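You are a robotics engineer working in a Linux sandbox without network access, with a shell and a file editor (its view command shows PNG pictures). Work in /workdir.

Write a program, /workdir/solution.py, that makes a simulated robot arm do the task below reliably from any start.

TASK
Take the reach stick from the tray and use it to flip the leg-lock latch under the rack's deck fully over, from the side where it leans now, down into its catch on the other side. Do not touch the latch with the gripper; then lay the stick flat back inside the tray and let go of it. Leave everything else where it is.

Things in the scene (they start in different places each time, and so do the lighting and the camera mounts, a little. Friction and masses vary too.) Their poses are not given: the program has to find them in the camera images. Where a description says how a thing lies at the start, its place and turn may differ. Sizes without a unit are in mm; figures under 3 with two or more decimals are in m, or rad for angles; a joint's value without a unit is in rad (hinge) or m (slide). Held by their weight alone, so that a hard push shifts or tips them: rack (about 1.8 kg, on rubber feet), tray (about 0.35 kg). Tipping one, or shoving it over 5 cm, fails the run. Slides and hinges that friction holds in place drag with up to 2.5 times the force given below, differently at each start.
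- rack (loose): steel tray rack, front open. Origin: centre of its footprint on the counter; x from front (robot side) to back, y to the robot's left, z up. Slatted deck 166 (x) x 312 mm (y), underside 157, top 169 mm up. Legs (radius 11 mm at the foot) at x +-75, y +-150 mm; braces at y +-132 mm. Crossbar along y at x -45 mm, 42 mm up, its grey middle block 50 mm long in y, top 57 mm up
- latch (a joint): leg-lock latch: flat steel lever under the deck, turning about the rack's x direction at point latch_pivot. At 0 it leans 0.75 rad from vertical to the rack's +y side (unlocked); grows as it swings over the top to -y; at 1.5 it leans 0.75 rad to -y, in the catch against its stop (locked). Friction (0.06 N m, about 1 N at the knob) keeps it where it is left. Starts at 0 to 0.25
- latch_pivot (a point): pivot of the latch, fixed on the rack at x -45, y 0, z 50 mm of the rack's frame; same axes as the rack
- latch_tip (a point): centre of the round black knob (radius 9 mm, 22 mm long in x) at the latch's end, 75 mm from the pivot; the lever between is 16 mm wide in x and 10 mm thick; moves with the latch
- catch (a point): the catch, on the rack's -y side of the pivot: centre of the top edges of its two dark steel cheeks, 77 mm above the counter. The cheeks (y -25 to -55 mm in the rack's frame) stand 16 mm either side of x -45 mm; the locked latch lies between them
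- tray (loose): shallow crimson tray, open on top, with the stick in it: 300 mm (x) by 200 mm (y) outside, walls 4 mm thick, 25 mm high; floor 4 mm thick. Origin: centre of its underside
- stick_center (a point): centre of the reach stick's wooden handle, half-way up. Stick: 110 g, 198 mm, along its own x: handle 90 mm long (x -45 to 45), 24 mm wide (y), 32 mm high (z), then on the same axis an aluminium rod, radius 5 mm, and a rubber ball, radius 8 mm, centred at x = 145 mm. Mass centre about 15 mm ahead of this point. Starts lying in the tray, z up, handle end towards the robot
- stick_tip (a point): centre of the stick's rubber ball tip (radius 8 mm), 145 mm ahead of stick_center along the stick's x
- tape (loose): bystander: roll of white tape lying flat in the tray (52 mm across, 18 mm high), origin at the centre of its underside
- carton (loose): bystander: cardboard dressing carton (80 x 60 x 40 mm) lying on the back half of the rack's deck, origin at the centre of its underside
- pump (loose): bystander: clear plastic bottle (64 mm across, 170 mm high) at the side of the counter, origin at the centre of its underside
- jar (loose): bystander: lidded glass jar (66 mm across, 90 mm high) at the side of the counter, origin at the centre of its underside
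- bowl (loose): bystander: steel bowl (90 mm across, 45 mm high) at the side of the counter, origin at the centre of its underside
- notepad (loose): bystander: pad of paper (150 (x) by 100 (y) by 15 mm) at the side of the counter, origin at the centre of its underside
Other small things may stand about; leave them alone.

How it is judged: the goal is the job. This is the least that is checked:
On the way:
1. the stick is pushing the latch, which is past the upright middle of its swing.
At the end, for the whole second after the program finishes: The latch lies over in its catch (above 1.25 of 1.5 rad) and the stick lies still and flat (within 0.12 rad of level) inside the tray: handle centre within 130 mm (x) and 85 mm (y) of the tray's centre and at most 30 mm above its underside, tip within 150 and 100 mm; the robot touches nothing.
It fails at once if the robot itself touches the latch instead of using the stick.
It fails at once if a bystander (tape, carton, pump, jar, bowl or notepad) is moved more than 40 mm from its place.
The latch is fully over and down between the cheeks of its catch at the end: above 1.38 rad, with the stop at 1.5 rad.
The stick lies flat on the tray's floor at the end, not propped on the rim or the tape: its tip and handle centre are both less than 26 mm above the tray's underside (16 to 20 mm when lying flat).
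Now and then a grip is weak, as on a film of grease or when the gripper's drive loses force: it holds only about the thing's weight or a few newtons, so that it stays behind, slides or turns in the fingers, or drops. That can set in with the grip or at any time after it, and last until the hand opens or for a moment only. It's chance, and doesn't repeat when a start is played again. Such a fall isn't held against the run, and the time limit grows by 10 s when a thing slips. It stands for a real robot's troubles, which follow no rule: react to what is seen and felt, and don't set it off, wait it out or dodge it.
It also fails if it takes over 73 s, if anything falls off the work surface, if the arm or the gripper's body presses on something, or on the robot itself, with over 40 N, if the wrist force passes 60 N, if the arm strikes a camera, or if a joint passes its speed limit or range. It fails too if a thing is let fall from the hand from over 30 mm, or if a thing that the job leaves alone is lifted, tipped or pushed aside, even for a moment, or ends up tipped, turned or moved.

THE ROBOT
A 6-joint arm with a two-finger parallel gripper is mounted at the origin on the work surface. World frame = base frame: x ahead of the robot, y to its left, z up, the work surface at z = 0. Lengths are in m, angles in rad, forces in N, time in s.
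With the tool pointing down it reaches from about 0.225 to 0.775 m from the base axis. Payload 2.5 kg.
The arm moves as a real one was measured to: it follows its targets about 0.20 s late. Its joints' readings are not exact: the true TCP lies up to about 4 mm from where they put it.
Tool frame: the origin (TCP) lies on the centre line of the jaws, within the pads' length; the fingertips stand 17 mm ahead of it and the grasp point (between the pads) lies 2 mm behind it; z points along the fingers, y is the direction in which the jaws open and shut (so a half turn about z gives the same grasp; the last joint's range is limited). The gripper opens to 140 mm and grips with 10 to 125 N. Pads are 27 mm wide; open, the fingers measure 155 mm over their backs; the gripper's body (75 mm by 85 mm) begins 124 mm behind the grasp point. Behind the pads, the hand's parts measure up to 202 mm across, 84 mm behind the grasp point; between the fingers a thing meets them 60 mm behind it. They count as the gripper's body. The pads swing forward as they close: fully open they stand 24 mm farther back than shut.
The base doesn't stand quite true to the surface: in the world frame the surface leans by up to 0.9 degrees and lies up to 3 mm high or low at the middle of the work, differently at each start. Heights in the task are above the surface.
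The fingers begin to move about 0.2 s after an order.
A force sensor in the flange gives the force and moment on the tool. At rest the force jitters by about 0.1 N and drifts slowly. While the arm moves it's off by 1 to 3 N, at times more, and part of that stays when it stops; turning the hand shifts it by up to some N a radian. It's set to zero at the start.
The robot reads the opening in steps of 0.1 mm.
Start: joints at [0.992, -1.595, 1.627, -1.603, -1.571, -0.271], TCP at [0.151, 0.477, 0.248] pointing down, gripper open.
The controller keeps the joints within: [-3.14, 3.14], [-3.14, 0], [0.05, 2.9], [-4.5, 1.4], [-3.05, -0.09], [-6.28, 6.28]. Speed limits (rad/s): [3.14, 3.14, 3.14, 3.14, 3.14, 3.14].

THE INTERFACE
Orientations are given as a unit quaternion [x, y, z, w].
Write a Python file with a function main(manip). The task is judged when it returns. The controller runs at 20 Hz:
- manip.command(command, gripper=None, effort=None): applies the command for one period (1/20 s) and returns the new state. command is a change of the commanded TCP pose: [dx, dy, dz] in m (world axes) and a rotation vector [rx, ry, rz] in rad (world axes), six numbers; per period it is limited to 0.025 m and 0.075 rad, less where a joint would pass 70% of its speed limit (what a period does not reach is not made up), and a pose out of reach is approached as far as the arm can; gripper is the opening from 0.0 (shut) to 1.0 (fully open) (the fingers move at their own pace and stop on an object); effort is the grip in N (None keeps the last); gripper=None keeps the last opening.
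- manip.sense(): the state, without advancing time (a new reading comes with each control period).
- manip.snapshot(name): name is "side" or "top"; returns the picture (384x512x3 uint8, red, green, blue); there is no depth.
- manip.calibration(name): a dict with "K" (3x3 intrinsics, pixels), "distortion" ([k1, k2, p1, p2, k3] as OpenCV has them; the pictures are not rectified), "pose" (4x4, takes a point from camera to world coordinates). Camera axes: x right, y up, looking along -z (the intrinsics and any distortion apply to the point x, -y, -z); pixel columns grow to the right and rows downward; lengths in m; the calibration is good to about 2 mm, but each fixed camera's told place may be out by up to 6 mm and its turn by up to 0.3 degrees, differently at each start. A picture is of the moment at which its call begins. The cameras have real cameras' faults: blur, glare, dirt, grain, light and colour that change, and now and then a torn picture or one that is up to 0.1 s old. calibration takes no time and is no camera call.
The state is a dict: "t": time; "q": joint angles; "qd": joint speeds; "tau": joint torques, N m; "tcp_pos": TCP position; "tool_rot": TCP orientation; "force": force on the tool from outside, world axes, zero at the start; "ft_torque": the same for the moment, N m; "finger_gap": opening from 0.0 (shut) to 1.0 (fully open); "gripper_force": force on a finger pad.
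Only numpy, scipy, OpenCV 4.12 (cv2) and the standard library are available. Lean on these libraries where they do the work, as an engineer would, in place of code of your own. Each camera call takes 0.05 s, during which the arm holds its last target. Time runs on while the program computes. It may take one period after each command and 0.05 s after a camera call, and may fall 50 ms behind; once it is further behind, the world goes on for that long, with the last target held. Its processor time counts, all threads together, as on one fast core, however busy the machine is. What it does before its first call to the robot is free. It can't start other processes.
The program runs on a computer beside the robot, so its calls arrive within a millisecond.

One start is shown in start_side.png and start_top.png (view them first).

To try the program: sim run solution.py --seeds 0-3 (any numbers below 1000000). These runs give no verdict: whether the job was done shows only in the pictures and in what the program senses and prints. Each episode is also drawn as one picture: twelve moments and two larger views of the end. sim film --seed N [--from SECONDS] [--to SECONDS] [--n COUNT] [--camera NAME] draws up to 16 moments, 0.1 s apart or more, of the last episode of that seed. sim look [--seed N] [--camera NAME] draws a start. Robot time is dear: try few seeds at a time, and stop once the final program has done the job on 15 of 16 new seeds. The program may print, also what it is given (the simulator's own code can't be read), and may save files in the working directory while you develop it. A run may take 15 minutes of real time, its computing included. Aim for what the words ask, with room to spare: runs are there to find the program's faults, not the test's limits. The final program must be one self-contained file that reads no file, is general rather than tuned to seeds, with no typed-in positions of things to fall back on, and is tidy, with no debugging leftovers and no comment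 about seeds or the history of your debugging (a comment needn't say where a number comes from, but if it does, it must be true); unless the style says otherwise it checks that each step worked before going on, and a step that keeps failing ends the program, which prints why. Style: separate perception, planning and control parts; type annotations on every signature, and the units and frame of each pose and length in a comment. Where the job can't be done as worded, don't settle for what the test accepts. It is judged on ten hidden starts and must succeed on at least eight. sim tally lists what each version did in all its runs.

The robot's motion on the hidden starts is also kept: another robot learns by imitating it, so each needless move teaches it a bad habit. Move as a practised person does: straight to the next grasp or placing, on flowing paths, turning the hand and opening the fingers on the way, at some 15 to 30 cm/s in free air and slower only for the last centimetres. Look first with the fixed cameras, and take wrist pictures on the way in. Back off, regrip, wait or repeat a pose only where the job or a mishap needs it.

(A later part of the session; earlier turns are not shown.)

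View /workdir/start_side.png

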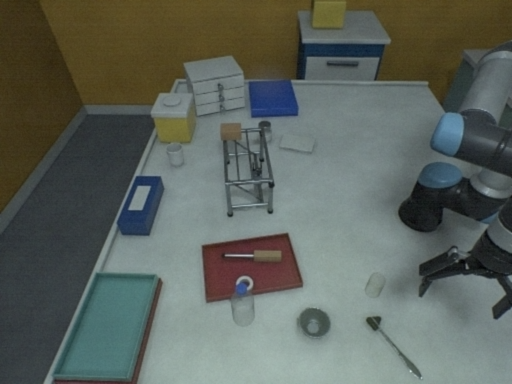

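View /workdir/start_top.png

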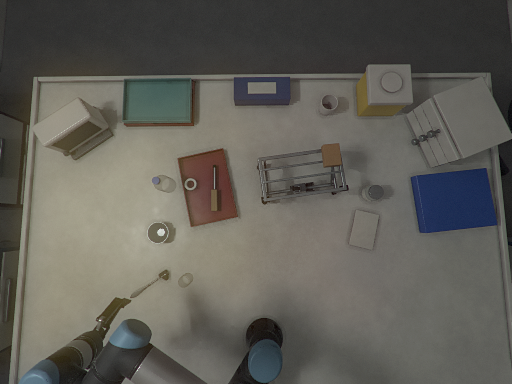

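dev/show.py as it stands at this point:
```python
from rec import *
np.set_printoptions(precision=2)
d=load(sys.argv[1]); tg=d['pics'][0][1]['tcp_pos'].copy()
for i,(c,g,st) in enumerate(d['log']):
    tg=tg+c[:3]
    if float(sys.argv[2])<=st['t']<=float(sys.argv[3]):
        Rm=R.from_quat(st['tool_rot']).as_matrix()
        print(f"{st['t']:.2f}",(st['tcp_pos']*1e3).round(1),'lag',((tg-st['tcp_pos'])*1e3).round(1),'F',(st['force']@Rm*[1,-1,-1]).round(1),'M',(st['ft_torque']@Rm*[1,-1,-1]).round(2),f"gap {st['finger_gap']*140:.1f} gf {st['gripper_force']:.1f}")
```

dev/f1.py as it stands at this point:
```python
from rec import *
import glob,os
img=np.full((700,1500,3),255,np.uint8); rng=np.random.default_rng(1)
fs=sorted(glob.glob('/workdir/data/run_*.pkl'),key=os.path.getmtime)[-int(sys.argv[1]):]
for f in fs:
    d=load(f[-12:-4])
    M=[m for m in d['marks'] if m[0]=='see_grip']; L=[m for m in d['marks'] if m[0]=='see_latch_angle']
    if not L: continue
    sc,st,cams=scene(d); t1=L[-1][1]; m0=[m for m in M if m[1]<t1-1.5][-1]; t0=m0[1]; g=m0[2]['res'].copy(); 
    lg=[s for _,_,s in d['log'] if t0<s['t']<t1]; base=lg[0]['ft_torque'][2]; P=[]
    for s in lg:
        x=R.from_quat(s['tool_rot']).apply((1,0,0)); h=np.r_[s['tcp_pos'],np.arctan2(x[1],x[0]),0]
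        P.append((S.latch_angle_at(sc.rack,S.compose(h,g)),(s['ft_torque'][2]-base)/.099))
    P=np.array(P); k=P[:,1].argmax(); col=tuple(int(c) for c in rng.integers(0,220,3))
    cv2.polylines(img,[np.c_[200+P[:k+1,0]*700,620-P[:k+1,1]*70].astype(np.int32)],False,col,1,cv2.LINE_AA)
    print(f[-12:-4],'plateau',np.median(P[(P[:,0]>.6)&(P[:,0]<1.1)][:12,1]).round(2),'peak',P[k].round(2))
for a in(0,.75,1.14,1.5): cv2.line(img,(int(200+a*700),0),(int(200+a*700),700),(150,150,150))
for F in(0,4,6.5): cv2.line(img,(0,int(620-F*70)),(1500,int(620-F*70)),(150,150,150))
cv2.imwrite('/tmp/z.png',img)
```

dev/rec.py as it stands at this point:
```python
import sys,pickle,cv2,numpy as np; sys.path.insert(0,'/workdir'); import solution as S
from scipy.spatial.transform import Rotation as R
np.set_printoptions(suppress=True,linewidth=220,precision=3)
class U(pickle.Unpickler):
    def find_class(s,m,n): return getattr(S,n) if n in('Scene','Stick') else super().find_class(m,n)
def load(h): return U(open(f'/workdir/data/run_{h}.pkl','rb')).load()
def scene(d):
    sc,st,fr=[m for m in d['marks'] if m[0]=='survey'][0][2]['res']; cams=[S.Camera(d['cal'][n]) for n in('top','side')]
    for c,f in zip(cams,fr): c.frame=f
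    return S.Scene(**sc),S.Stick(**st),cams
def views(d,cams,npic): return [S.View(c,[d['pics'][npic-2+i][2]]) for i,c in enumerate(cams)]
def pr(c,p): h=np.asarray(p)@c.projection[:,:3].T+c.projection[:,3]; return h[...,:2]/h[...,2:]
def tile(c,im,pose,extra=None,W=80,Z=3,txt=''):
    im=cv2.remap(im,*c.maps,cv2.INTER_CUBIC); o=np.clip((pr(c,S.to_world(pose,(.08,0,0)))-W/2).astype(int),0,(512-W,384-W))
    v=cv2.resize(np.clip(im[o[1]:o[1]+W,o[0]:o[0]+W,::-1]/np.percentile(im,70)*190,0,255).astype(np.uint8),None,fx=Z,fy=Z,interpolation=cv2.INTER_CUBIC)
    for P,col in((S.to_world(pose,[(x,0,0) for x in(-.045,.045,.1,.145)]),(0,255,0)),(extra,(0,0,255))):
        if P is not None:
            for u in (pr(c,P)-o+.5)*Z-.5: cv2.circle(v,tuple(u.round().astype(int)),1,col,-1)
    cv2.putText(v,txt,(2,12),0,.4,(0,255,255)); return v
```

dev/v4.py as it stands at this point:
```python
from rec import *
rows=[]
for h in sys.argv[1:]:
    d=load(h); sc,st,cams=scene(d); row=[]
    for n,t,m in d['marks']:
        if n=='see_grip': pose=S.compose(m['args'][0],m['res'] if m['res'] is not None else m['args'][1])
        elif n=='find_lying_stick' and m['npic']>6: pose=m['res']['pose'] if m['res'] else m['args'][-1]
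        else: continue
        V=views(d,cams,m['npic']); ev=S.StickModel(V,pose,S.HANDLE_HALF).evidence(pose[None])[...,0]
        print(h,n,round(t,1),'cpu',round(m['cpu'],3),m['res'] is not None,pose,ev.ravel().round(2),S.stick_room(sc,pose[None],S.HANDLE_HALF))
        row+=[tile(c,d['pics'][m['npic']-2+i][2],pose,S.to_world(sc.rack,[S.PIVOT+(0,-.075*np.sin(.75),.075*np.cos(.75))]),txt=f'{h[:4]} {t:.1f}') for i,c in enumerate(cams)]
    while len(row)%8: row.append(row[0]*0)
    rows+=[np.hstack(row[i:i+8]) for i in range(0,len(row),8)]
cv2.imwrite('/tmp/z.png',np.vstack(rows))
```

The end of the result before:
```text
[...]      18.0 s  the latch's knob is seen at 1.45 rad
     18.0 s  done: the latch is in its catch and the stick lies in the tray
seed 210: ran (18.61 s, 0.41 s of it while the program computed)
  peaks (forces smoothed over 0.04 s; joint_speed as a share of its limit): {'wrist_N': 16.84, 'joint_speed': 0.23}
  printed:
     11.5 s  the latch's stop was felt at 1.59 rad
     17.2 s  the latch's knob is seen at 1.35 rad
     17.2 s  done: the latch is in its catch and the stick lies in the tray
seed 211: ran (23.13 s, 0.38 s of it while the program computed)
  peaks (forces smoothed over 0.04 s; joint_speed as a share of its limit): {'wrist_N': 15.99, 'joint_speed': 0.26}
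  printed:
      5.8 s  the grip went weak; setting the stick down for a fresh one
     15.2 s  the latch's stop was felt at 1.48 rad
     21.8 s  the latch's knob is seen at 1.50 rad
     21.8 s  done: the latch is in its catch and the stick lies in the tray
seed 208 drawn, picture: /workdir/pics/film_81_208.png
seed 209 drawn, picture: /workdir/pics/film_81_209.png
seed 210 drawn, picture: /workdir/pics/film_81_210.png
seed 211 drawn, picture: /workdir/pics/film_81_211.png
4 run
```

```bash
cd /workdir/dev; OPENBLAS_NUM_THREADS=1 python3 show.py 27825946 7.4 9.9 | cut -c1-160;  OPENBLAS_NUM_THREADS=1 python3 f1.py 1
```

```bash
cd /workdir; sim run solution.py --seeds 212-215 2>&1 | tail -50
```

```text
7.44 [ 580.5 -156.8   95.5] lag [  1.  -19.2  -1.7] F [-1.1 -1.4 -0.2] M [ 0.07 -0.05  0.09] gap 21.0 gf 60.6
7.49 [ 581.9 -161.5   95.1] lag [ -4.8 -20.7  -0.8] F [-0.9 -0.8 -1.1] M [ 0.1  -0.05  0.09] gap 21.0 gf 60.6
7.54 [ 581.9 -166.6   94.7] lag [ -8.6 -20.4   1.5] F [-0.9 -0.1 -1.6] M [ 0.08 -0.04  0.07] gap 21.0 gf 60.6
7.59 [ 580.3 -171.9   94.6] lag [-10.2 -18.8   4.8] F [-1.7 -0.2 -1.1] M [ 0.03 -0.03  0.06] gap 21.0 gf 60.6
7.64 [ 578.  -177.    95.1] lag [ -9.9 -16.1   7.5] F [-1.3 -1.5 -0.9] M [-0.03 -0.02  0.07] gap 21.0 gf 60.6
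7.69 [ 575.4 -181.7   96.5] lag [ -9.2 -13.6   8.8] F [-1.1 -1.7 -1.5] M [-0.08 -0.02  0.05] gap 21.0 gf 60.6
7.74 [ 572.9 -185.7   98.4] lag [ -8.7 -11.9   9.3] F [-2.  -1.3 -1.7] M [-0.05  0.01  0.07] gap 21.0 gf 60.6
7.79 [ 570.6 -189.1  100.7] lag [ -8.5 -11.    9.2] F [-1.9 -0.3 -2.7] M [0.49 0.15 0.24] gap 21.0 gf 60.5
7.84 [ 568.4 -192.   103. ] lag [ -8.5 -10.8   8.9] F [-2.   0.6 -1.3] M [0.58 0.24 0.25] gap 21.0 gf 60.5
7.89 [ 566.2 -194.8  105.3] lag [ -8.6 -10.7   8.4] F [-1.3 -0.1 -1.6] M [0.54 0.21 0.23] gap 21.0 gf 60.5
7.94 [ 564.  -197.5  107.6] lag [ -8.8 -10.7   7.7] F [-2.  -0.1 -1.3] M [0.54 0.16 0.24] gap 21.0 gf 60.5
7.99 [ 561.8 -200.2  109.6] lag [ -9.  -10.9   6.8] F [-1.7  0.1 -0.9] M [0.54 0.13 0.23] gap 21.0 gf 60.5
8.04 [ 559.6 -203.   111.5] lag [ -9.3 -11.    5.9] F [-2.3  0.4 -1. ] M [0.56 0.1  0.23] gap 21.0 gf 60.5
8.09 [ 557.3 -205.7  113.2] lag [ -9.5 -11.2   4.9] F [-2.4  0.4 -1. ] M [0.57 0.1  0.21] gap 21.0 gf 60.5
8.14 [ 554.9 -208.6  114.7] lag [ -9.7 -11.4   3.9] F [-1.7 -0.1 -0.9] M [0.56 0.06 0.23] gap 21.0 gf 60.5
8.19 [ 552.5 -211.4  115.9] lag [ -9.8 -11.5   2.9] F [-2.1 -0.2 -0.6] M [0.55 0.07 0.21] gap 21.0 gf 60.5
8.24 [ 550.  -214.4  116.8] lag [ -9.9 -11.6   1.9] F [-1.2 -0.3 -0.9] M [0.53 0.05 0.23] gap 21.0 gf 60.5
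8.29 [ 547.5 -217.3  117.5] lag [-10.  -11.7   0.8] F [-1.3 -0.6 -1.2] M [0.52 0.04 0.21] gap 21.0 gf 60.6
8.34 [ 545.  -220.3  117.9] lag [ -9.6 -11.2  -0.2] F [-1.3  0.3 -0.5] M [0.5  0.02 0.21] gap 21.0 gf 60.6
8.39 [ 542.5 -223.2  118.1] lag [-8.4 -9.8 -0.7] F [-2.2 -0.2  0.2] M [0.47 0.02 0.21] gap 21.0 gf 60.6
8.44 [ 540.2 -226.   118. ] lag [-6.9 -8.1 -1. ] F [-1.7  0.3  0.1] M [0.41 0.   0.21] gap 21.0 gf 60.6
8.49 [ 538.1 -228.4  117.8] lag [-5.8 -6.7 -1.1] F [-1.7 -0.2  0.1] M [0.38 0.02 0.19] gap 21.0 gf 60.6
8.54 [ 536.4 -230.4  117.5] lag [-4.9 -5.7 -1.2] F [-1.7 -0.6 -0. ] M [0.37 0.   0.18] gap 21.0 gf 60.6
8.59 [ 535.  -232.   117.2] lag [-4.4 -5.1 -1.4] F [-1.7 -0.1 -0.2] M [ 0.36 -0.01  0.18] gap 21.0 gf 60.6
8.64 [ 533.8 -233.5  116.9] lag [-4.  -4.7 -1.5] F [-1.8 -0.2 -0.1] M [ 0.36 -0.    0.2 ] gap 21.0 gf 60.7
8.69 [ 532.7 -234.7  116.5] lag [-3.7 -4.4 -1.6] F [-1.8 -0.3 -0.3] M [ 0.37 -0.    0.18] gap 21.0 gf 60.7
8.74 [ 531.7 -235.9  116.1] lag [-3.6 -4.2 -1.7] F [-1.7 -0.3  0.1] M [0.34 0.01 0.16] gap 21.0 gf 60.7
8.79 [ 530.8 -237.   115.7] lag [-3.5 -4.1 -1.8] F [-2.1 -0.5 -0.1] M [ 0.34 -0.01  0.17] gap 21.0 gf 60.7
8.84 [ 529.9 -238.   115.2] lag [-3.4 -4.  -2. ] F [-2.1 -0.7 -0.3] M [ 0.34 -0.02  0.16] gap 21.0 gf 60.7
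8.89 [ 529.  -239.   114.8] lag [-3.  -3.6 -1.9] F [-1.6 -0.6  0.1] M [0.33 0.   0.15] gap 21.0 gf 60.7
8.94 [ 528.2 -240.   114.3] lag [-2.6 -3.  -1.6] F [-1.5 -0.8  0.5] M [0.32 0.01 0.18] gap 21.0 gf 60.7
8.99 [ 527.4 -240.9  113.8] lag [-2.2 -2.6 -1.4] F [-1.5 -0.1  0.1] M [0.32 0.   0.15] gap 21.0 gf 60.7
9.04 [ 526.8 -241.6  113.4] lag [-1.9 -2.2 -1.3] F [-1.2 -0.7  0.1] M [ 0.31 -0.01  0.16] gap 21.0 gf 60.7
9.09 [ 526.3 -242.2  113. ] lag [-1.7 -2.  -1.2] F [-1.5 -0.7  0.1] M [0.29 0.   0.16] gap 21.0 gf 60.7
9.14 [ 525.8 -242.7  112.7] lag [-1.6 -1.9 -1.2] F [-1.9 -0.5  0. ] M [ 0.3  -0.01  0.16] gap 21.0 gf 60.7
9.19 [ 525.5 -243.2  112.4] lag [-1.6 -1.8 -1.2] F [-2.2  0.6  1.3] M [0.8  0.03 0.29] gap 21.0 gf 60.8
9.24 [ 525.3 -243.5  112.2] lag [-1.7 -1.9 -1.2] F [-2.8  2.1  2.6] M [1.27 0.04 0.43] gap 21.0 gf 60.9
9.29 [ 525.1 -243.8  112. ] lag [-1.8 -2.  -1.4] F [-3.   3.2  3.5] M [1.73 0.02 0.56] gap 21.0 gf 61.0
9.34 [ 524.9 -244.1  111.8] lag [0.2 0.3 0.2] F [-3.1  4.6  4.3] M [2.16 0.01 0.66] gap 21.0 gf 61.1
9.39 [ 524.8 -244.2  111.7] lag [0.8 1.  1. ] F [-3.4  4.5  4.6] M [2.17 0.05 0.68] gap 21.0 gf 61.2
9.44 [ 525.  -243.9  111.8] lag [1.8 2.2 2.3] F [-3.3  3.1  3.8] M [1.71 0.03 0.55] gap 21.0 gf 61.1
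9.49 [ 525.3 -243.6  112.2] lag [3.5 4.4 4.4] F [-2.5  1.1  1.7] M [ 0.93 -0.05  0.34] gap 21.0 gf 60.9
9.54 [ 525.8 -242.9  112.9] lag [4.  6.1 5.6] F [-2.  -2.2 -1. ] M [-0.1   0.04  0.07] gap 21.0 gf 60.6
9.59 [ 526.5 -241.7  114. ] lag [2.4 6.8 5.3] F [-2.2 -2.  -1.1] M [-0.06  0.03  0.08] gap 21.0 gf 60.6
9.64 [ 527.4 -240.1  115.3] lag [-1.2  7.8  4. ] F [-1.4 -2.3 -1.2] M [ 0.01 -0.01  0.08] gap 21.0 gf 60.6
9.69 [ 527.8 -238.3  116.6] lag [-5.8  9.5  2.8] F [-1.2 -1.7 -0.9] M [ 0.   -0.05  0.07] gap 21.0 gf 60.6
9.74 [ 527.1 -236.1  117.5] lag [-10.6  12.    1.9] F [-0.7 -1.7 -0.7] M [ 0.01 -0.05  0.08] gap 21.0 gf 60.6
9.79 [ 525.3 -233.5  118.2] lag [-14.9  14.5   1.2] F [-0.5 -2.4 -0.6] M [ 0.02 -0.09  0.08] gap 21.0 gf 60.6
9.84 [ 522.3 -230.3  118.6] lag [-17.9  16.4   0.8] F [-0.6 -2.1 -0.6] M [-0.01 -0.06  0.06] gap 21.0 gf 60.6
9.89 [ 518.3 -226.4  118.9] lag [-19.9  17.7   0.5] F [-1.2 -2.2 -0.8] M [-0.   -0.03  0.06] gap 21.0 gf 60.6
27825946 plateau 1.33 peak [1.37 6.1 ]
```

```text
seed 212: ran (18.29 s, 0.29 s of it while the program computed)
  peaks (forces smoothed over 0.04 s; joint_speed as a share of its limit): {'wrist_N': 11.69, 'joint_speed': 0.22}
  printed:
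     11.2 s  the latch's stop was felt at 1.55 rad
     17.0 s  the latch's knob is seen at 1.50 rad
     17.0 s  done: the latch is in its catch and the stick lies in the tray
seed 213: ran (25.57 s, 0.33 s of it while the program computed)
  peaks (forces smoothed over 0.04 s; joint_speed as a share of its limit): {'wrist_N': 18.08, 'joint_speed': 0.24}
  printed:
      7.2 s  the grip went weak; setting the stick down for a fresh one
     18.2 s  the latch's stop was felt at 1.53 rad
     24.2 s  the latch's knob is seen at 1.35 rad
     24.2 s  done: the latch is in its catch and the stick lies in the tray
seed 214: ran (19.37 s, 0.38 s of it while the program computed)
  peaks (forces smoothed over 0.04 s; joint_speed as a share of its limit): {'wrist_N': 13.15, 'joint_speed': 0.38}
  printed:
     10.7 s  the latch's stop was felt at 1.50 rad
     18.0 s  the latch's knob is seen at 1.50 rad
     18.0 s  done: the latch is in its catch and the stick lies in the tray
seed 215: ran (18.72 s, 0.67 s of it while the program computed)
  peaks (forces smoothed over 0.04 s; joint_speed as a share of its limit): {'wrist_N': 17.31, 'joint_speed': 0.3}
  printed:
     10.7 s  the latch's stop was felt at 1.48 rad
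     17.4 s  the latch's knob is seen at 1.50 rad
     17.4 s  done: the latch is in its catch and the stick lies in the tray
seed 212 drawn, picture: /workdir/pics/film_85_212.png
seed 213 drawn, picture: /workdir/pics/film_85_213.png
seed 214 drawn, picture: /workdir/pics/film_85_214.png
seed 215 drawn, picture: /workdir/pics/film_85_215.png
4 run
```

```bash
cd /workdir; for s in $(seq 200 215); do sim film --seed $s --from 0 --to 80 --n 2 --camera top | awk '{print $2}'; done > /tmp/parts.txt; cat /tmp/parts.txt | head -3; python3 - <<'E'
import cv2,numpy as np
T=[];D=[]
for f in open('/tmp/parts.txt').read().split():
    im=cv2.imread(f); a,b=im[:,:600],im[:,600:]
    c=lambda x:x[140:340,150:470]
    e=c(b).copy(); e=np.clip(e*(175/np.median(e)),0,255).astype(np.uint8); cv2.putText(e,f[-7:-4],(2,14),0,.5,(0,0,255),2); T.append(cv2.resize(e,None,fx=1.3,fy=1.3,interpolation=cv2.INTER_CUBIC))
    g=lambda x:(lambda y:y-cv2.GaussianBlur(y,(0,0),4))(np.log(cv2.GaussianBlur(cv2.cvtColor(x,cv2.COLOR_BGR2GRAY).astype(np.float32),(0,0),.7)+15))
    d=np.clip(128+400*(c(g(b))-c(g(a))),0,255).astype(np.uint8); cv2.putText(d,f[-7:-4],(2,14),0,.5,0,2); D.append(cv2.resize(d,None,fx=1.3,fy=1.3))
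for n,L in(('end',T),('diff',D)): cv2.imwrite(f'/tmp/{n}.png',np.vstack([np.hstack(L[i:i+4]) for i in range(0,16,4)]))
E
sim tally | tail -30; md5sum solution.py
```

View /tmp/end.png

View /tmp/diff.png

```text
/workdir/pics/part_4_200.png
/workdir/pics/part_5_201.png
/workdir/pics/part_6_202.png
version 1, dev/capture.py: 2 runs, on seeds 0-1; peak wrist force 0 N, highest fall 0 mm, largest shift of a thing to be left alone 0 mm
version 2, dev/capture.py: 22 runs, on seeds 2-23; peak wrist force 0 N, highest fall 0 mm, largest shift of a thing to be left alone 0 mm
version 3, dev/exp.py: 2 runs, on seeds 0-1; peak wrist force 31 N, highest fall 0 mm, largest shift of a thing to be left alone 0 mm
version 4, dev/exp.py: 4 runs, on seeds 18-21; peak wrist force 25 N, highest fall 0 mm, largest shift of a thing to be left alone 0 mm
version 5, dev/exp.py: 6 runs, on seeds 3-8; peak wrist force 16 N, highest fall 0 mm, largest shift of a thing to be left alone 0 mm
version 6, dev/exp.py: 6 runs, on seeds 9-14; peak wrist force 36 N, highest fall 39 mm, largest shift of a thing to be left alone 4 mm
version 7, dev/exp.py: 4 runs, on seeds 11,15-17; peak wrist force 21 N, highest fall 64 mm, largest shift of a thing to be left alone 2 mm
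version 8, dev/exp.py: 12 runs, on seeds 100-111; peak wrist force 20 N, highest fall 0 mm, largest shift of a thing to be left alone 0 mm
version 9, dev/exp.py: 4 runs, on seeds 2-5; peak wrist force 17 N, highest fall 0 mm, largest shift of a thing to be left alone 0 mm
version 10, dev/exp.py: 4 runs, on seeds 20-23; peak wrist force 17 N, highest fall 48 mm, largest shift of a thing to be left alone 0 mm
version 11, dev/exp.py: 3 runs, on seeds 22,205; peak wrist force 17 N, highest fall 40 mm, largest shift of a thing to be left alone 0 mm
version 12, solution.py as it stands: 16 runs, on seeds 200-215; peak wrist force 18 N, highest fall 17 mm, largest shift of a thing to be left alone 40 mm
0e04d1181974268f5ab606e5556a1b6d  solution.py
```

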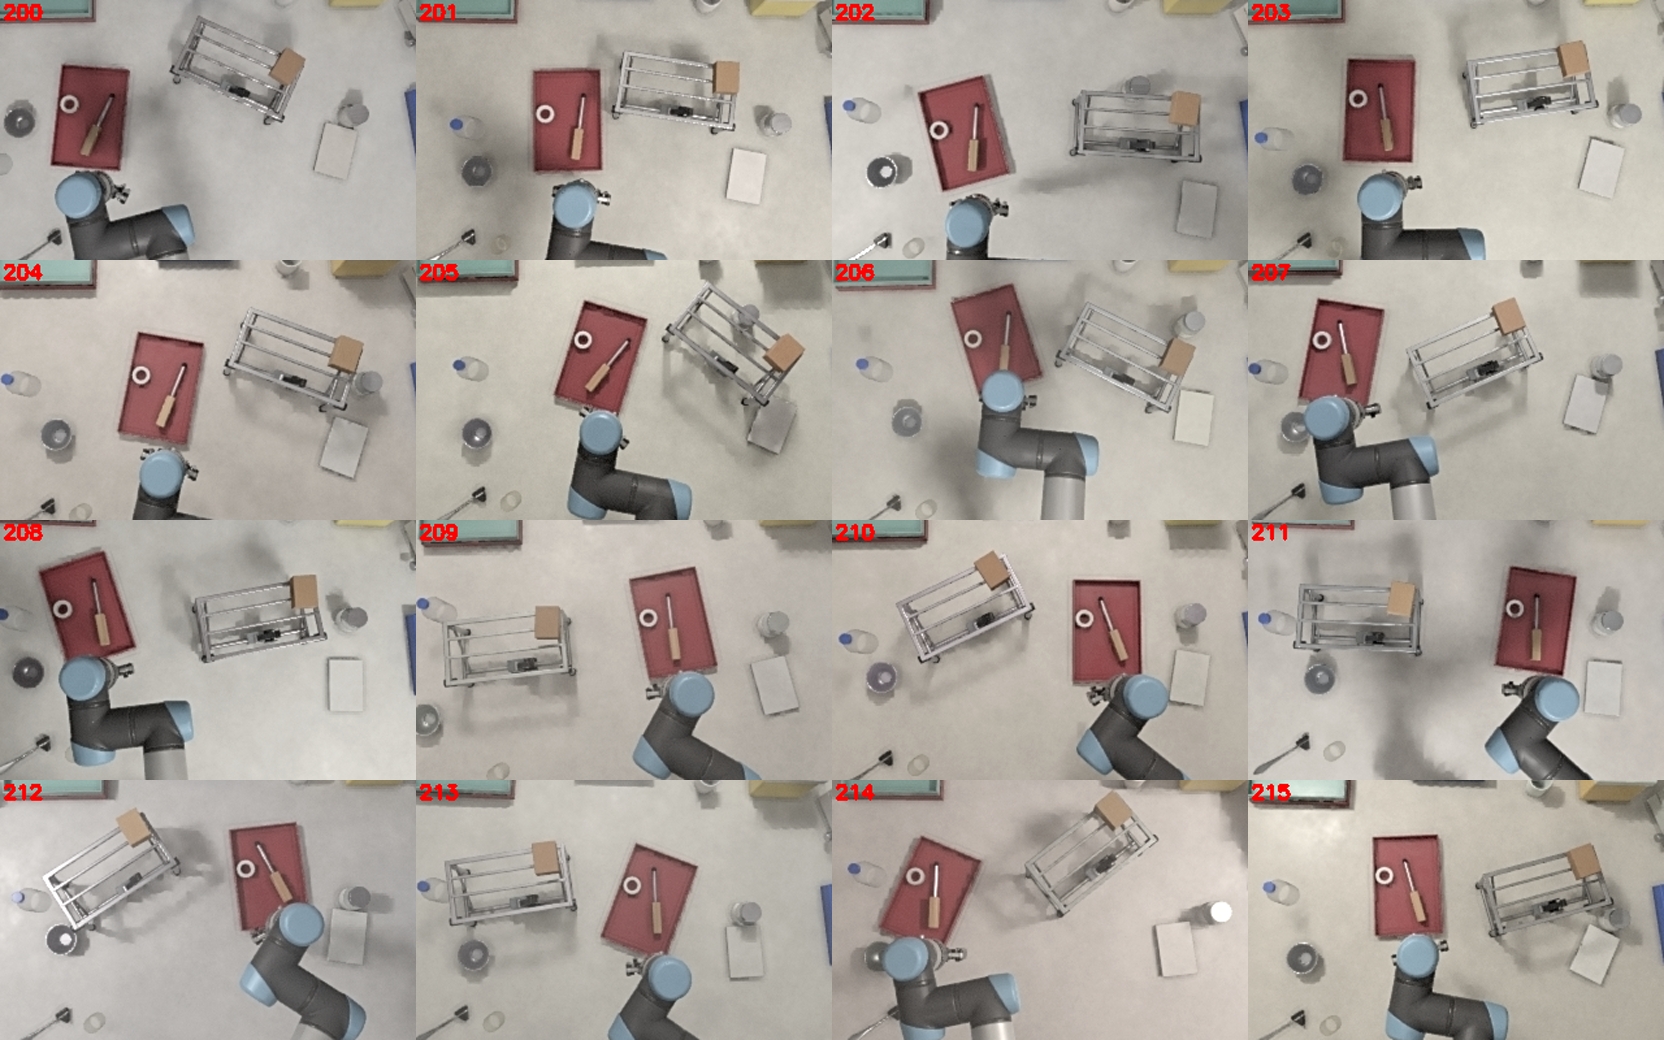

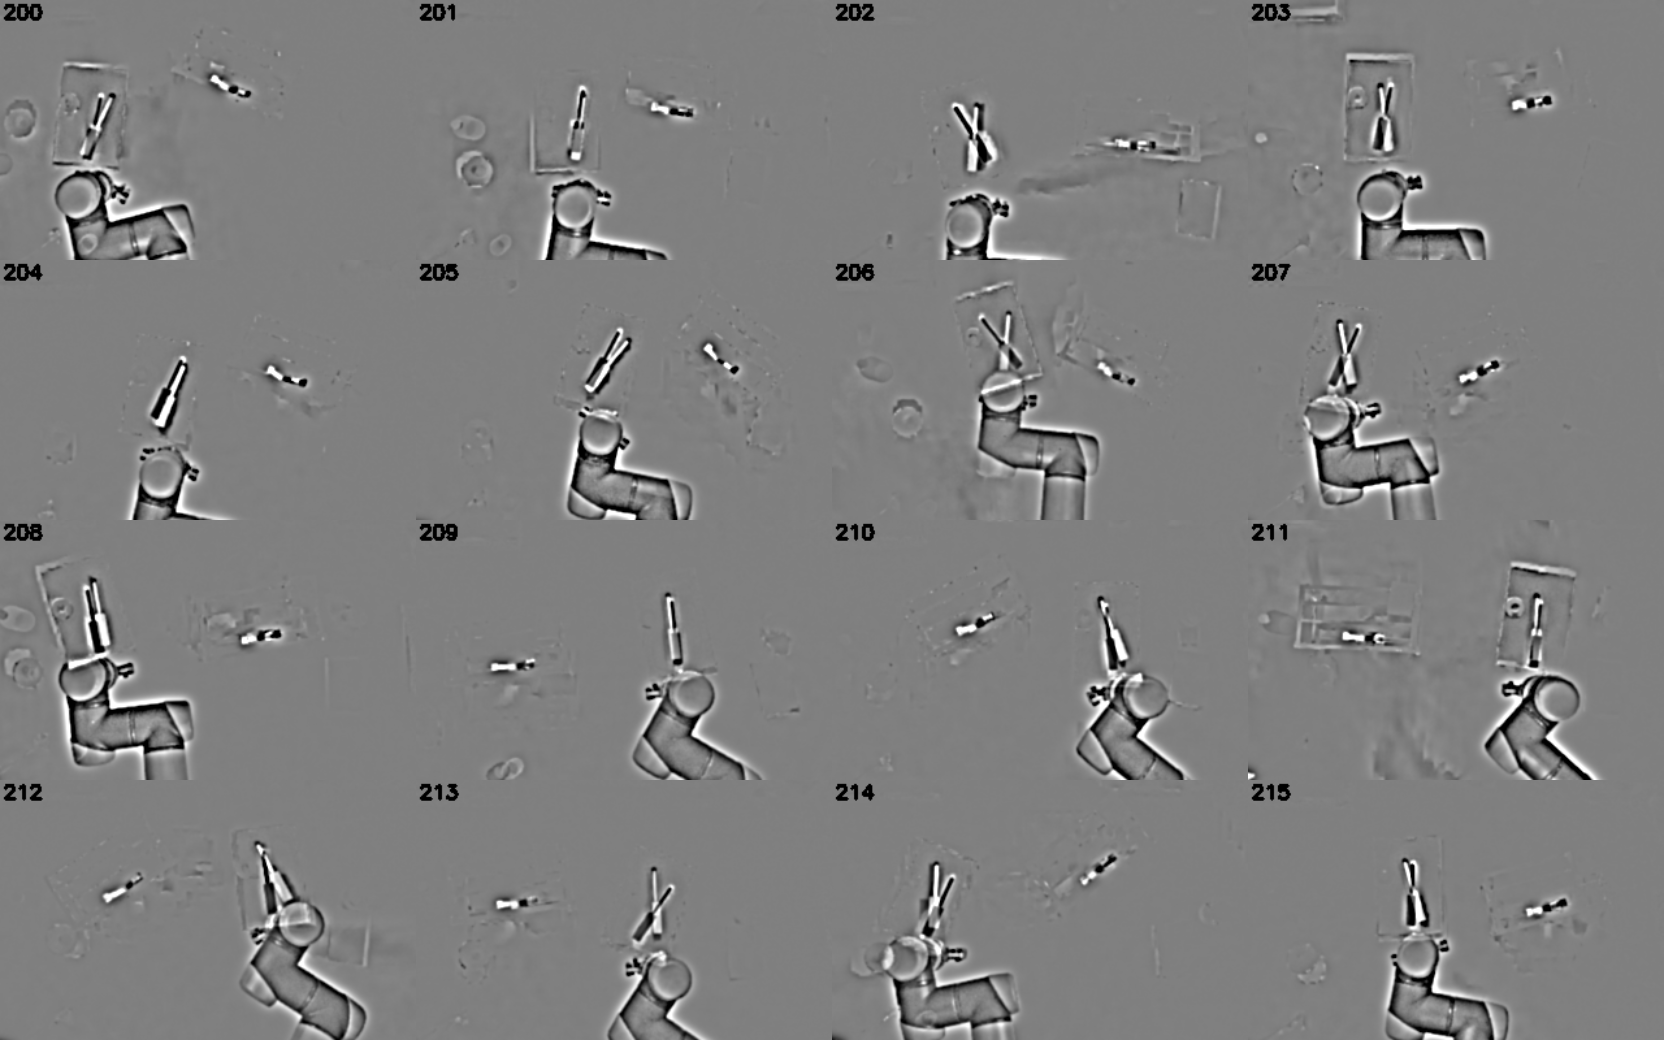

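```bash
cd /workdir; sim tally --help | head; sim film --seed 209 --from 0.8 --to 2.3 --n 16 --camera side; sim film --seed 209 --from 0 --to 80 --n 2 --camera side; cat /tmp/parts.txt | grep 209
```

View /workdir/pics/film_81_209.png

```text
usage: sim tally [-h] [program]

positional arguments:
  program

options:
  -h, --help  show this help message and exit
picture: /workdir/pics/part_20_209.png
picture: /workdir/pics/part_21_209.png
/workdir/pics/part_13_209.png
```

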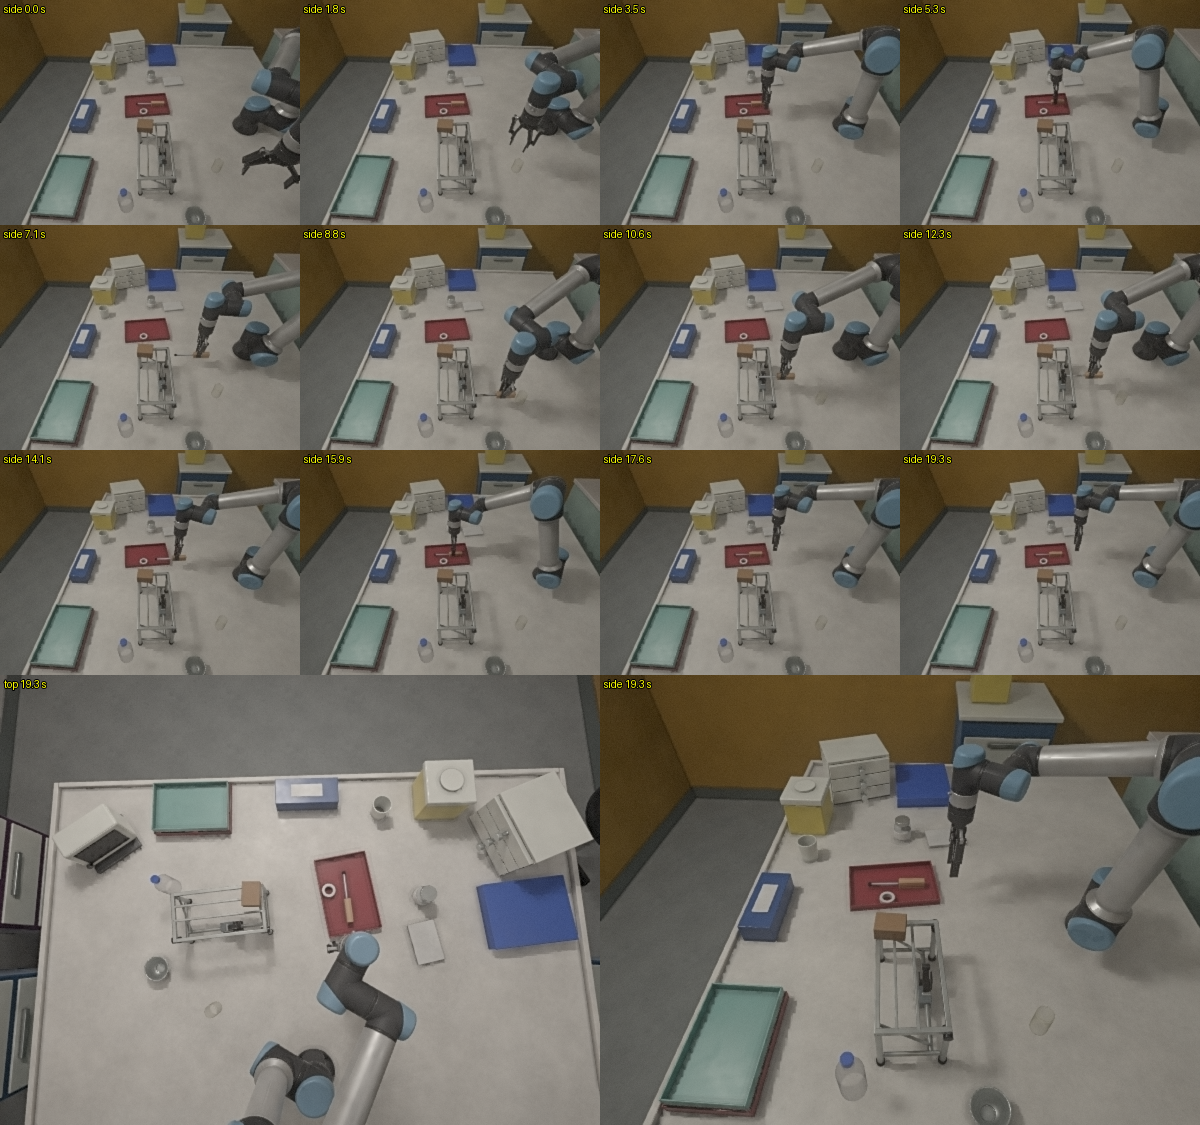

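```bash
cd /workdir; sim film --seed 209 --from 7.8 --to 8.9 --n 4 --camera side; python3 - <<'E'
import cv2,numpy as np,glob,os
f=sorted(glob.glob('pics/part_*_209.png'),key=os.path.getmtime)[-1]; im=cv2.imread(f); print(im.shape)
T=[cv2.resize(im[y+250:y+400,x+330:x+500],None,fx=3.5,fy=3.5,interpolation=cv2.INTER_CUBIC) for y in(0,450) for x in(0,600)]
cv2.imwrite('/tmp/z.png',np.clip(np.vstack([np.hstack(T[:2]),np.hstack(T[2:])])*1.3,0,255))
E
cd dev; cat common.py; cat > c1.py <<'E'
from rec import *
import common
T=[]
for sd in range(24):
    d=common.load(sd); row=[]
    for n in('top','side'):
        c=S.Camera(d['cal'][n]); im=cv2.remap(np.median(d[n],0).astype(np.uint8),*c.maps,cv2.INTER_CUBIC); o=(pr(c,(.22,.33,.03))-32).astype(int)
        t=im[o[1]:o[1]+64,o[0]:o[0]+64,::-1].astype(float); t=np.clip(128+(t/np.median(t.reshape(-1,3),0)-1)*400,0,255).astype(np.uint8)
        t=cv2.resize(t,None,fx=3,fy=3,interpolation=cv2.INTER_CUBIC); cv2.putText(t,str(sd),(2,12),0,.4,(0,0,255)); row.append(t)
    T.append(np.hstack(row))
cv2.imwrite('/tmp/y.png',np.vstack([np.hstack(T[i:i+4]) for i in range(0,24,4)]))
E
python3 c1.py
```

View /tmp/z.png

View /tmp/y.png

```text
picture: /workdir/pics/part_22_209.png
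(900, 1200, 3)
import pickle,cv2,numpy as np
def load(s): return pickle.load(open(f'/workdir/data/s{s}.pkl','rb'))
[ WARN:0@0.377] global loadsave.cpp:1063 imwrite_ Unsupported depth image for selected encoder is fallbacked to CV_8U.
```

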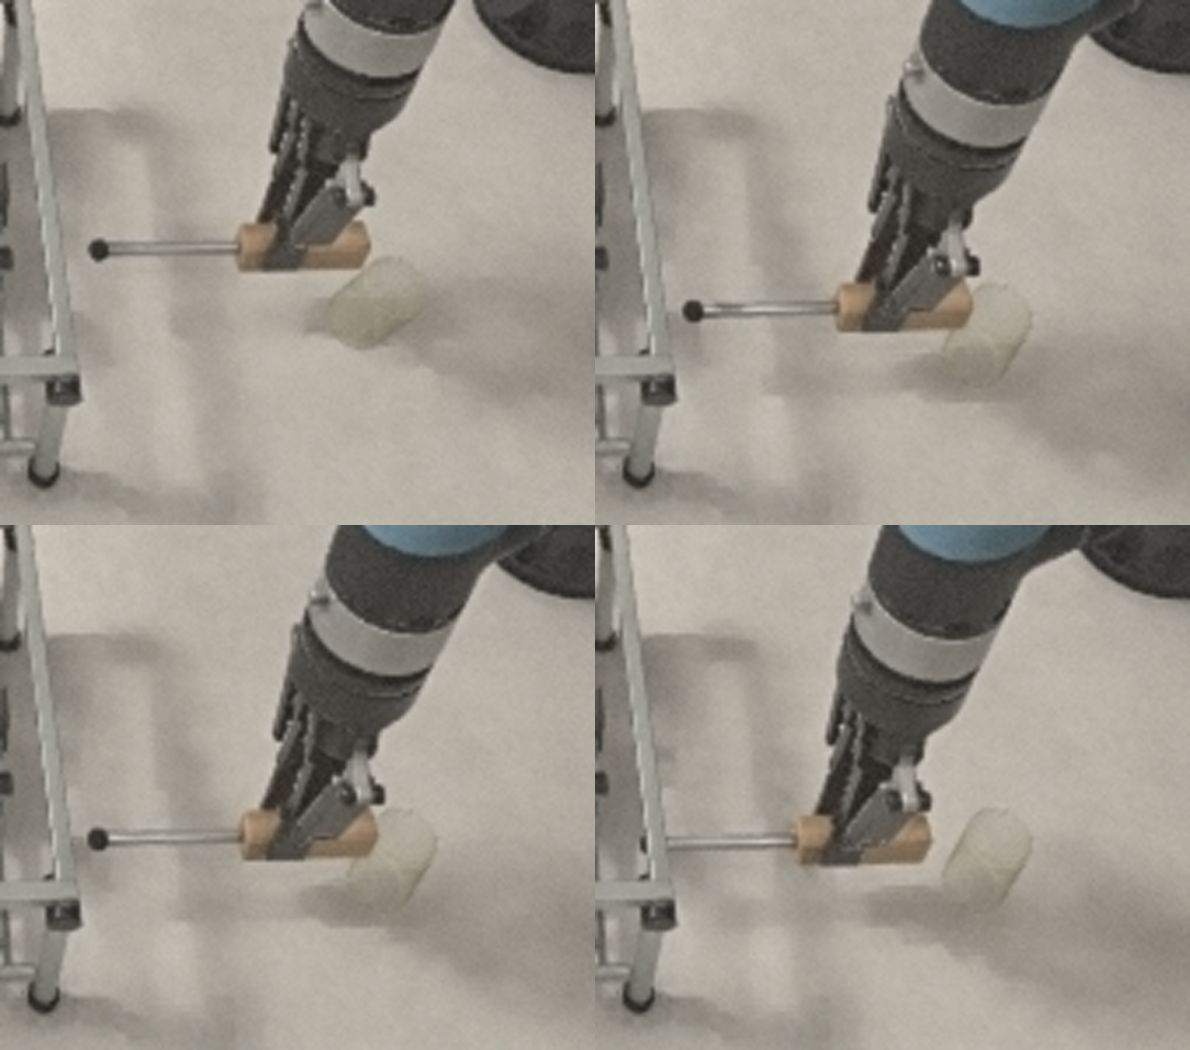

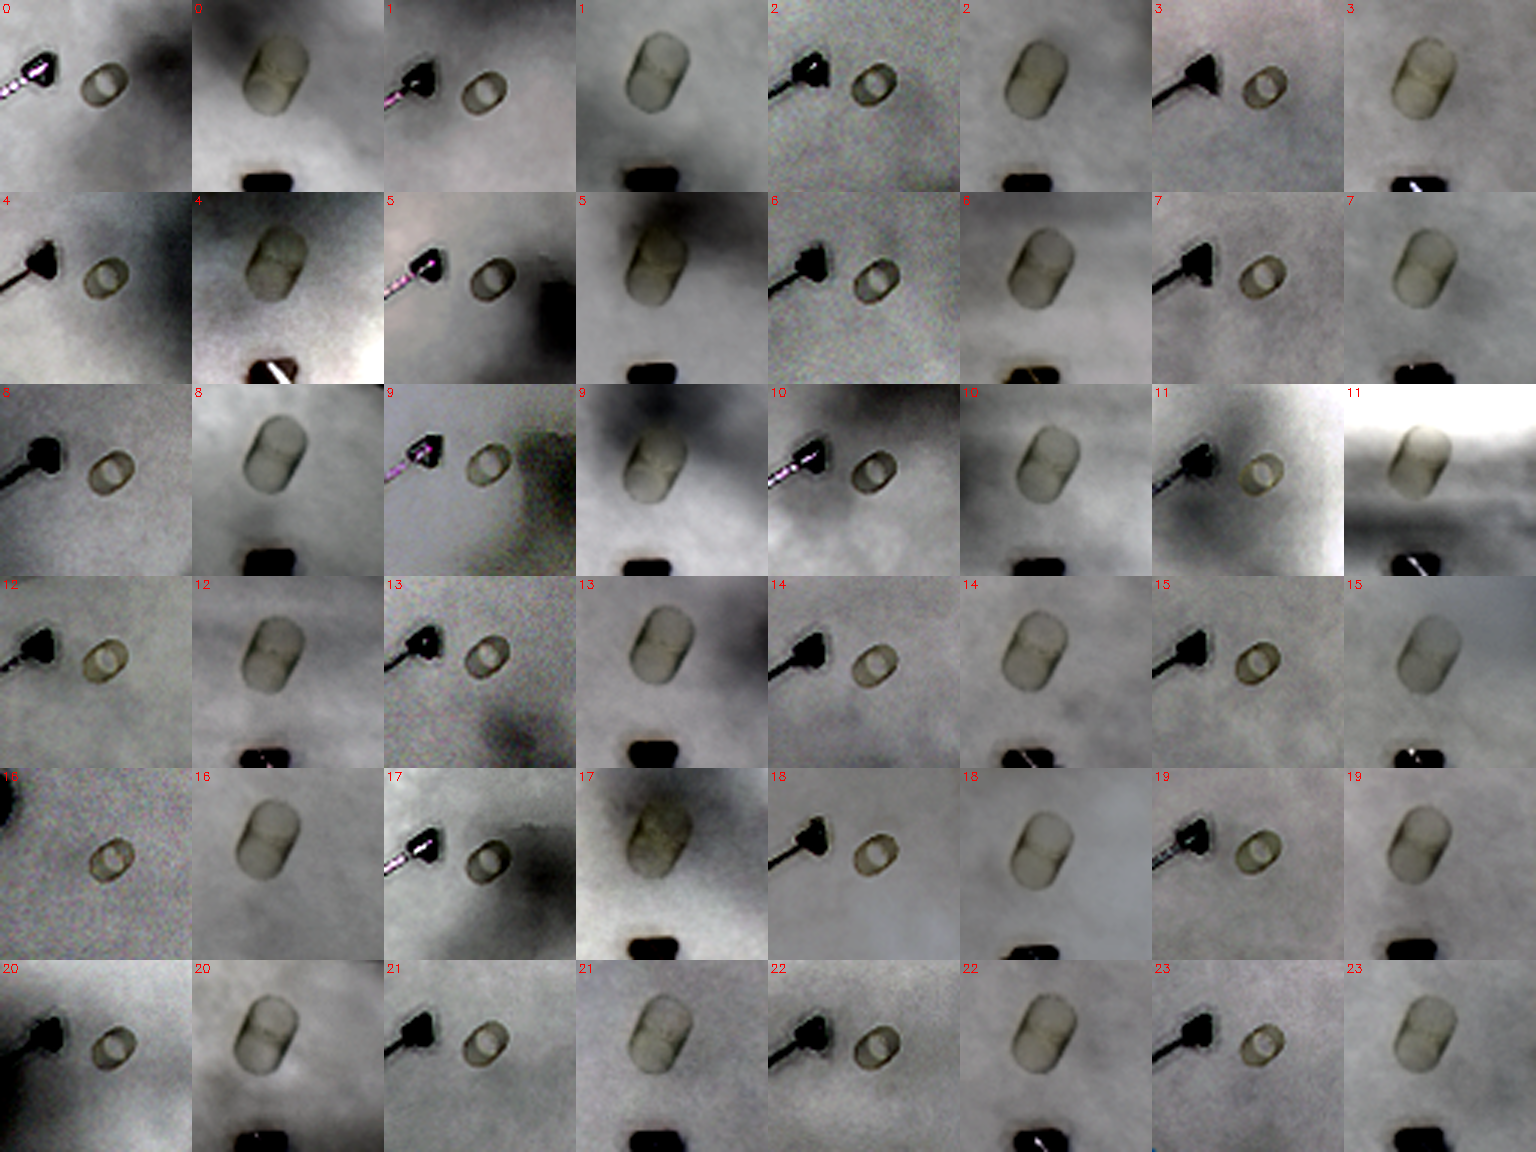

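```bash
cd /workdir/dev; cat > c2.py <<'E'
from rec import *
import common,glob
from scipy.optimize import minimize
Rr=[]
for sd in range(0,24,3):
    d=common.load(sd); V=[S.View(S.Camera(d['cal'][n]),d[n]) for n in('top','side')]; best=[]
    for r in(.022,.025,.028,.031):
      for h in(.06,.065,.07,.075,.08,.085,.09):
        a=np.arange(24)*np.pi/12; c=np.array([(r*np.cos(t),r*np.sin(t),z) for t in a for z in(0,h)]); g=np.array([.21,.33,0,0,0]); tot=0
        for v in V:
            P=S.outline_probes(c,S.to_local(g,v.camera.eye),48); p,s=S.maximise(lambda q:S.patch_score(v,'dark',q,P,.05),g,(.03,.03,0,0,0),count=60,rounds=6); tot+=s
        best.append((tot,r,h,*p[:2]))
    print(sd,np.round(max(best),3))
for f in glob.glob('/workdir/data/run_*.pkl'):
    try: Rr.append(scene(load(f[-12:-4]))[0].rack)
    except Exception: pass
Rr=np.array(Rr); print(len(Rr),Rr.min(0),Rr.max(0)); print(Rr[Rr[:,1]>0][:,[0,1,3]])
E
OPENBLAS_NUM_THREADS=1 python3 c2.py; cat fuzz.py
```

```text
0 [2.565 0.025 0.06  0.231 0.307]
3 [2.59  0.022 0.08  0.239 0.317]
6 [3.149 0.022 0.08  0.236 0.315]
9 [1.988 0.025 0.06  0.238 0.315]
12 [2.665 0.022 0.075 0.237 0.313]
15 [2.643 0.022 0.075 0.233 0.316]
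18 [2.737 0.022 0.075 0.237 0.32 ]
21 [2.749 0.025 0.065 0.23  0.308]
35 [ 0.555 -0.308  0.    -0.705  0.   ] [0.705 0.284 0.    0.351 0.   ]
[[ 0.596  0.275  0.307]
 [ 0.579  0.179 -0.267]
 [ 0.697  0.121 -0.123]
 [ 0.705  0.131  0.262]
 [ 0.633  0.059  0.304]
 [ 0.657  0.183 -0.339]
 [ 0.632  0.243 -0.278]
 [ 0.595  0.147 -0.438]
 [ 0.647  0.168 -0.493]
 [ 0.57   0.208 -0.526]
 [ 0.642  0.239  0.274]
 [ 0.594  0.232  0.199]
 [ 0.633  0.148 -0.146]
 [ 0.675  0.26   0.163]
 [ 0.611  0.284  0.351]
 [ 0.674  0.164  0.132]
 [ 0.606  0.224  0.025]]
from rec import *
import common,collections,copy
rng=np.random.default_rng(int(sys.argv[1])); C=collections.Counter(); mins=[]; dur=[]
for sd in range(int(sys.argv[1])*6,int(sys.argv[1])*6+6):
    d=common.load(sd); sc0,st0=S.survey([S.View(S.Camera(d['cal'][n]),d[n]) for n in('top','side')])
    for k in range(25):
        sc=copy.deepcopy(sc0); sc.rack+=rng.uniform(-1,1,5)*(.04,.015,0,.15,0); st=copy.deepcopy(st0); ph='approach'
        def go(a,b,op,g,de,lead=None):
            p=S.travel(sc,S.way_out(sc,a,op,g) if lead is None else lead,b,op,g,de); q=S.schedule(p); assert np.isfinite(q).all()
            assert np.abs(np.diff(q[:,3:],axis=0)).sum(1).max(initial=0)<.075*1.3 ; dur.append(len(q)/20); return q
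        try:
            g=S.choose_grip(sc,st); gr=S.hand_poses(st.pose,g); go(np.array([.151,.477,.248,1.26,0]),S.moved(gr,.03),.058,None,True)
            ph='carry'; pre=S.hand_poses(S.stick_at(sc.rack,(S.TIP_OUTSIDE,*S.ENTRY)),g); q=go(gr,pre,.021,g,False); mins.append(S.clearances(sc,q,.021,g)[:,0].min())
            if mins[-1]<.01: print(sd,mins[-1],sc.rack,sc.pumps,pre,S.clearances(sc,np.array([gr,pre]),.021,g))
            pp=S.schedule(S.push_path(sc.rack,pre,g))[:-25]; rest=S.hand_poses(S.moved(S.choose_rest(sc,st.half),.03),g)
            ph='back'; q2=go(None,rest,.021,g,True,S.withdraw_path(sc.rack,pp[-1],g)); mins.append(S.clearances(sc,q2[25:],.021,g)[:,0].min())
            if mins[-1]<.01: print('back',sd,mins[-1],S.clearances(sc,q2[25:],.021,g)[:,0].argmin())
            ph='standby'; go(S.moved(rest,-.03),S.standby_poses(sc,rest,.058)[0],.058,None,False)
            allp=np.vstack([q,pp,q2]); h=allp[rng.integers(len(allp))]; a=h
            ph='slip'; g2=g+rng.uniform(-1,1,5)*(.01,0,.01,0,.45); go(pre,S.hand_poses(S.moved(S.choose_rest(sc,st.half),.03),g2),.021,g2,True)
            for i,sb in enumerate(S.standby_poses(sc,h,.058)[:rng.integers(1,4)]): ph=f'lost{i}'; go(a,sb,.058,None,False); a=sb
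            p=S.compose(h,g)+rng.normal(size=5)*(.015,.015,0,.25,0); p[4]=-abs(rng.normal()*.15); p[2]=.016-.045*p[4]; st=S.Stick(p,S.HANDLE_HALF,False)
            ph='regrasp'; g=S.choose_grip(sc,st); gr=S.hand_poses(p,g); go(a,S.moved(gr,.03),.058,None,True)
            ph='recarry'; go(gr,S.hand_poses(S.stick_at(sc.rack,(S.TIP_OUTSIDE,*S.ENTRY)),g),.021,g,False)
            ph='reback'; go(gr,S.hand_poses(S.moved(S.choose_rest(sc,st.half),.03),g),.021,g,True); C['ok']+=1
        except S.StepFailed as e: C[ph]+=1; print(sd,ph,sc.rack.round(2),S.to_local(sc.rack,gr[:3]).round(2),np.hypot(*pre[:2]).round(3),np.hypot(*gr[:2]).round(3))
print(C,np.min(mins),np.max(dur))
```

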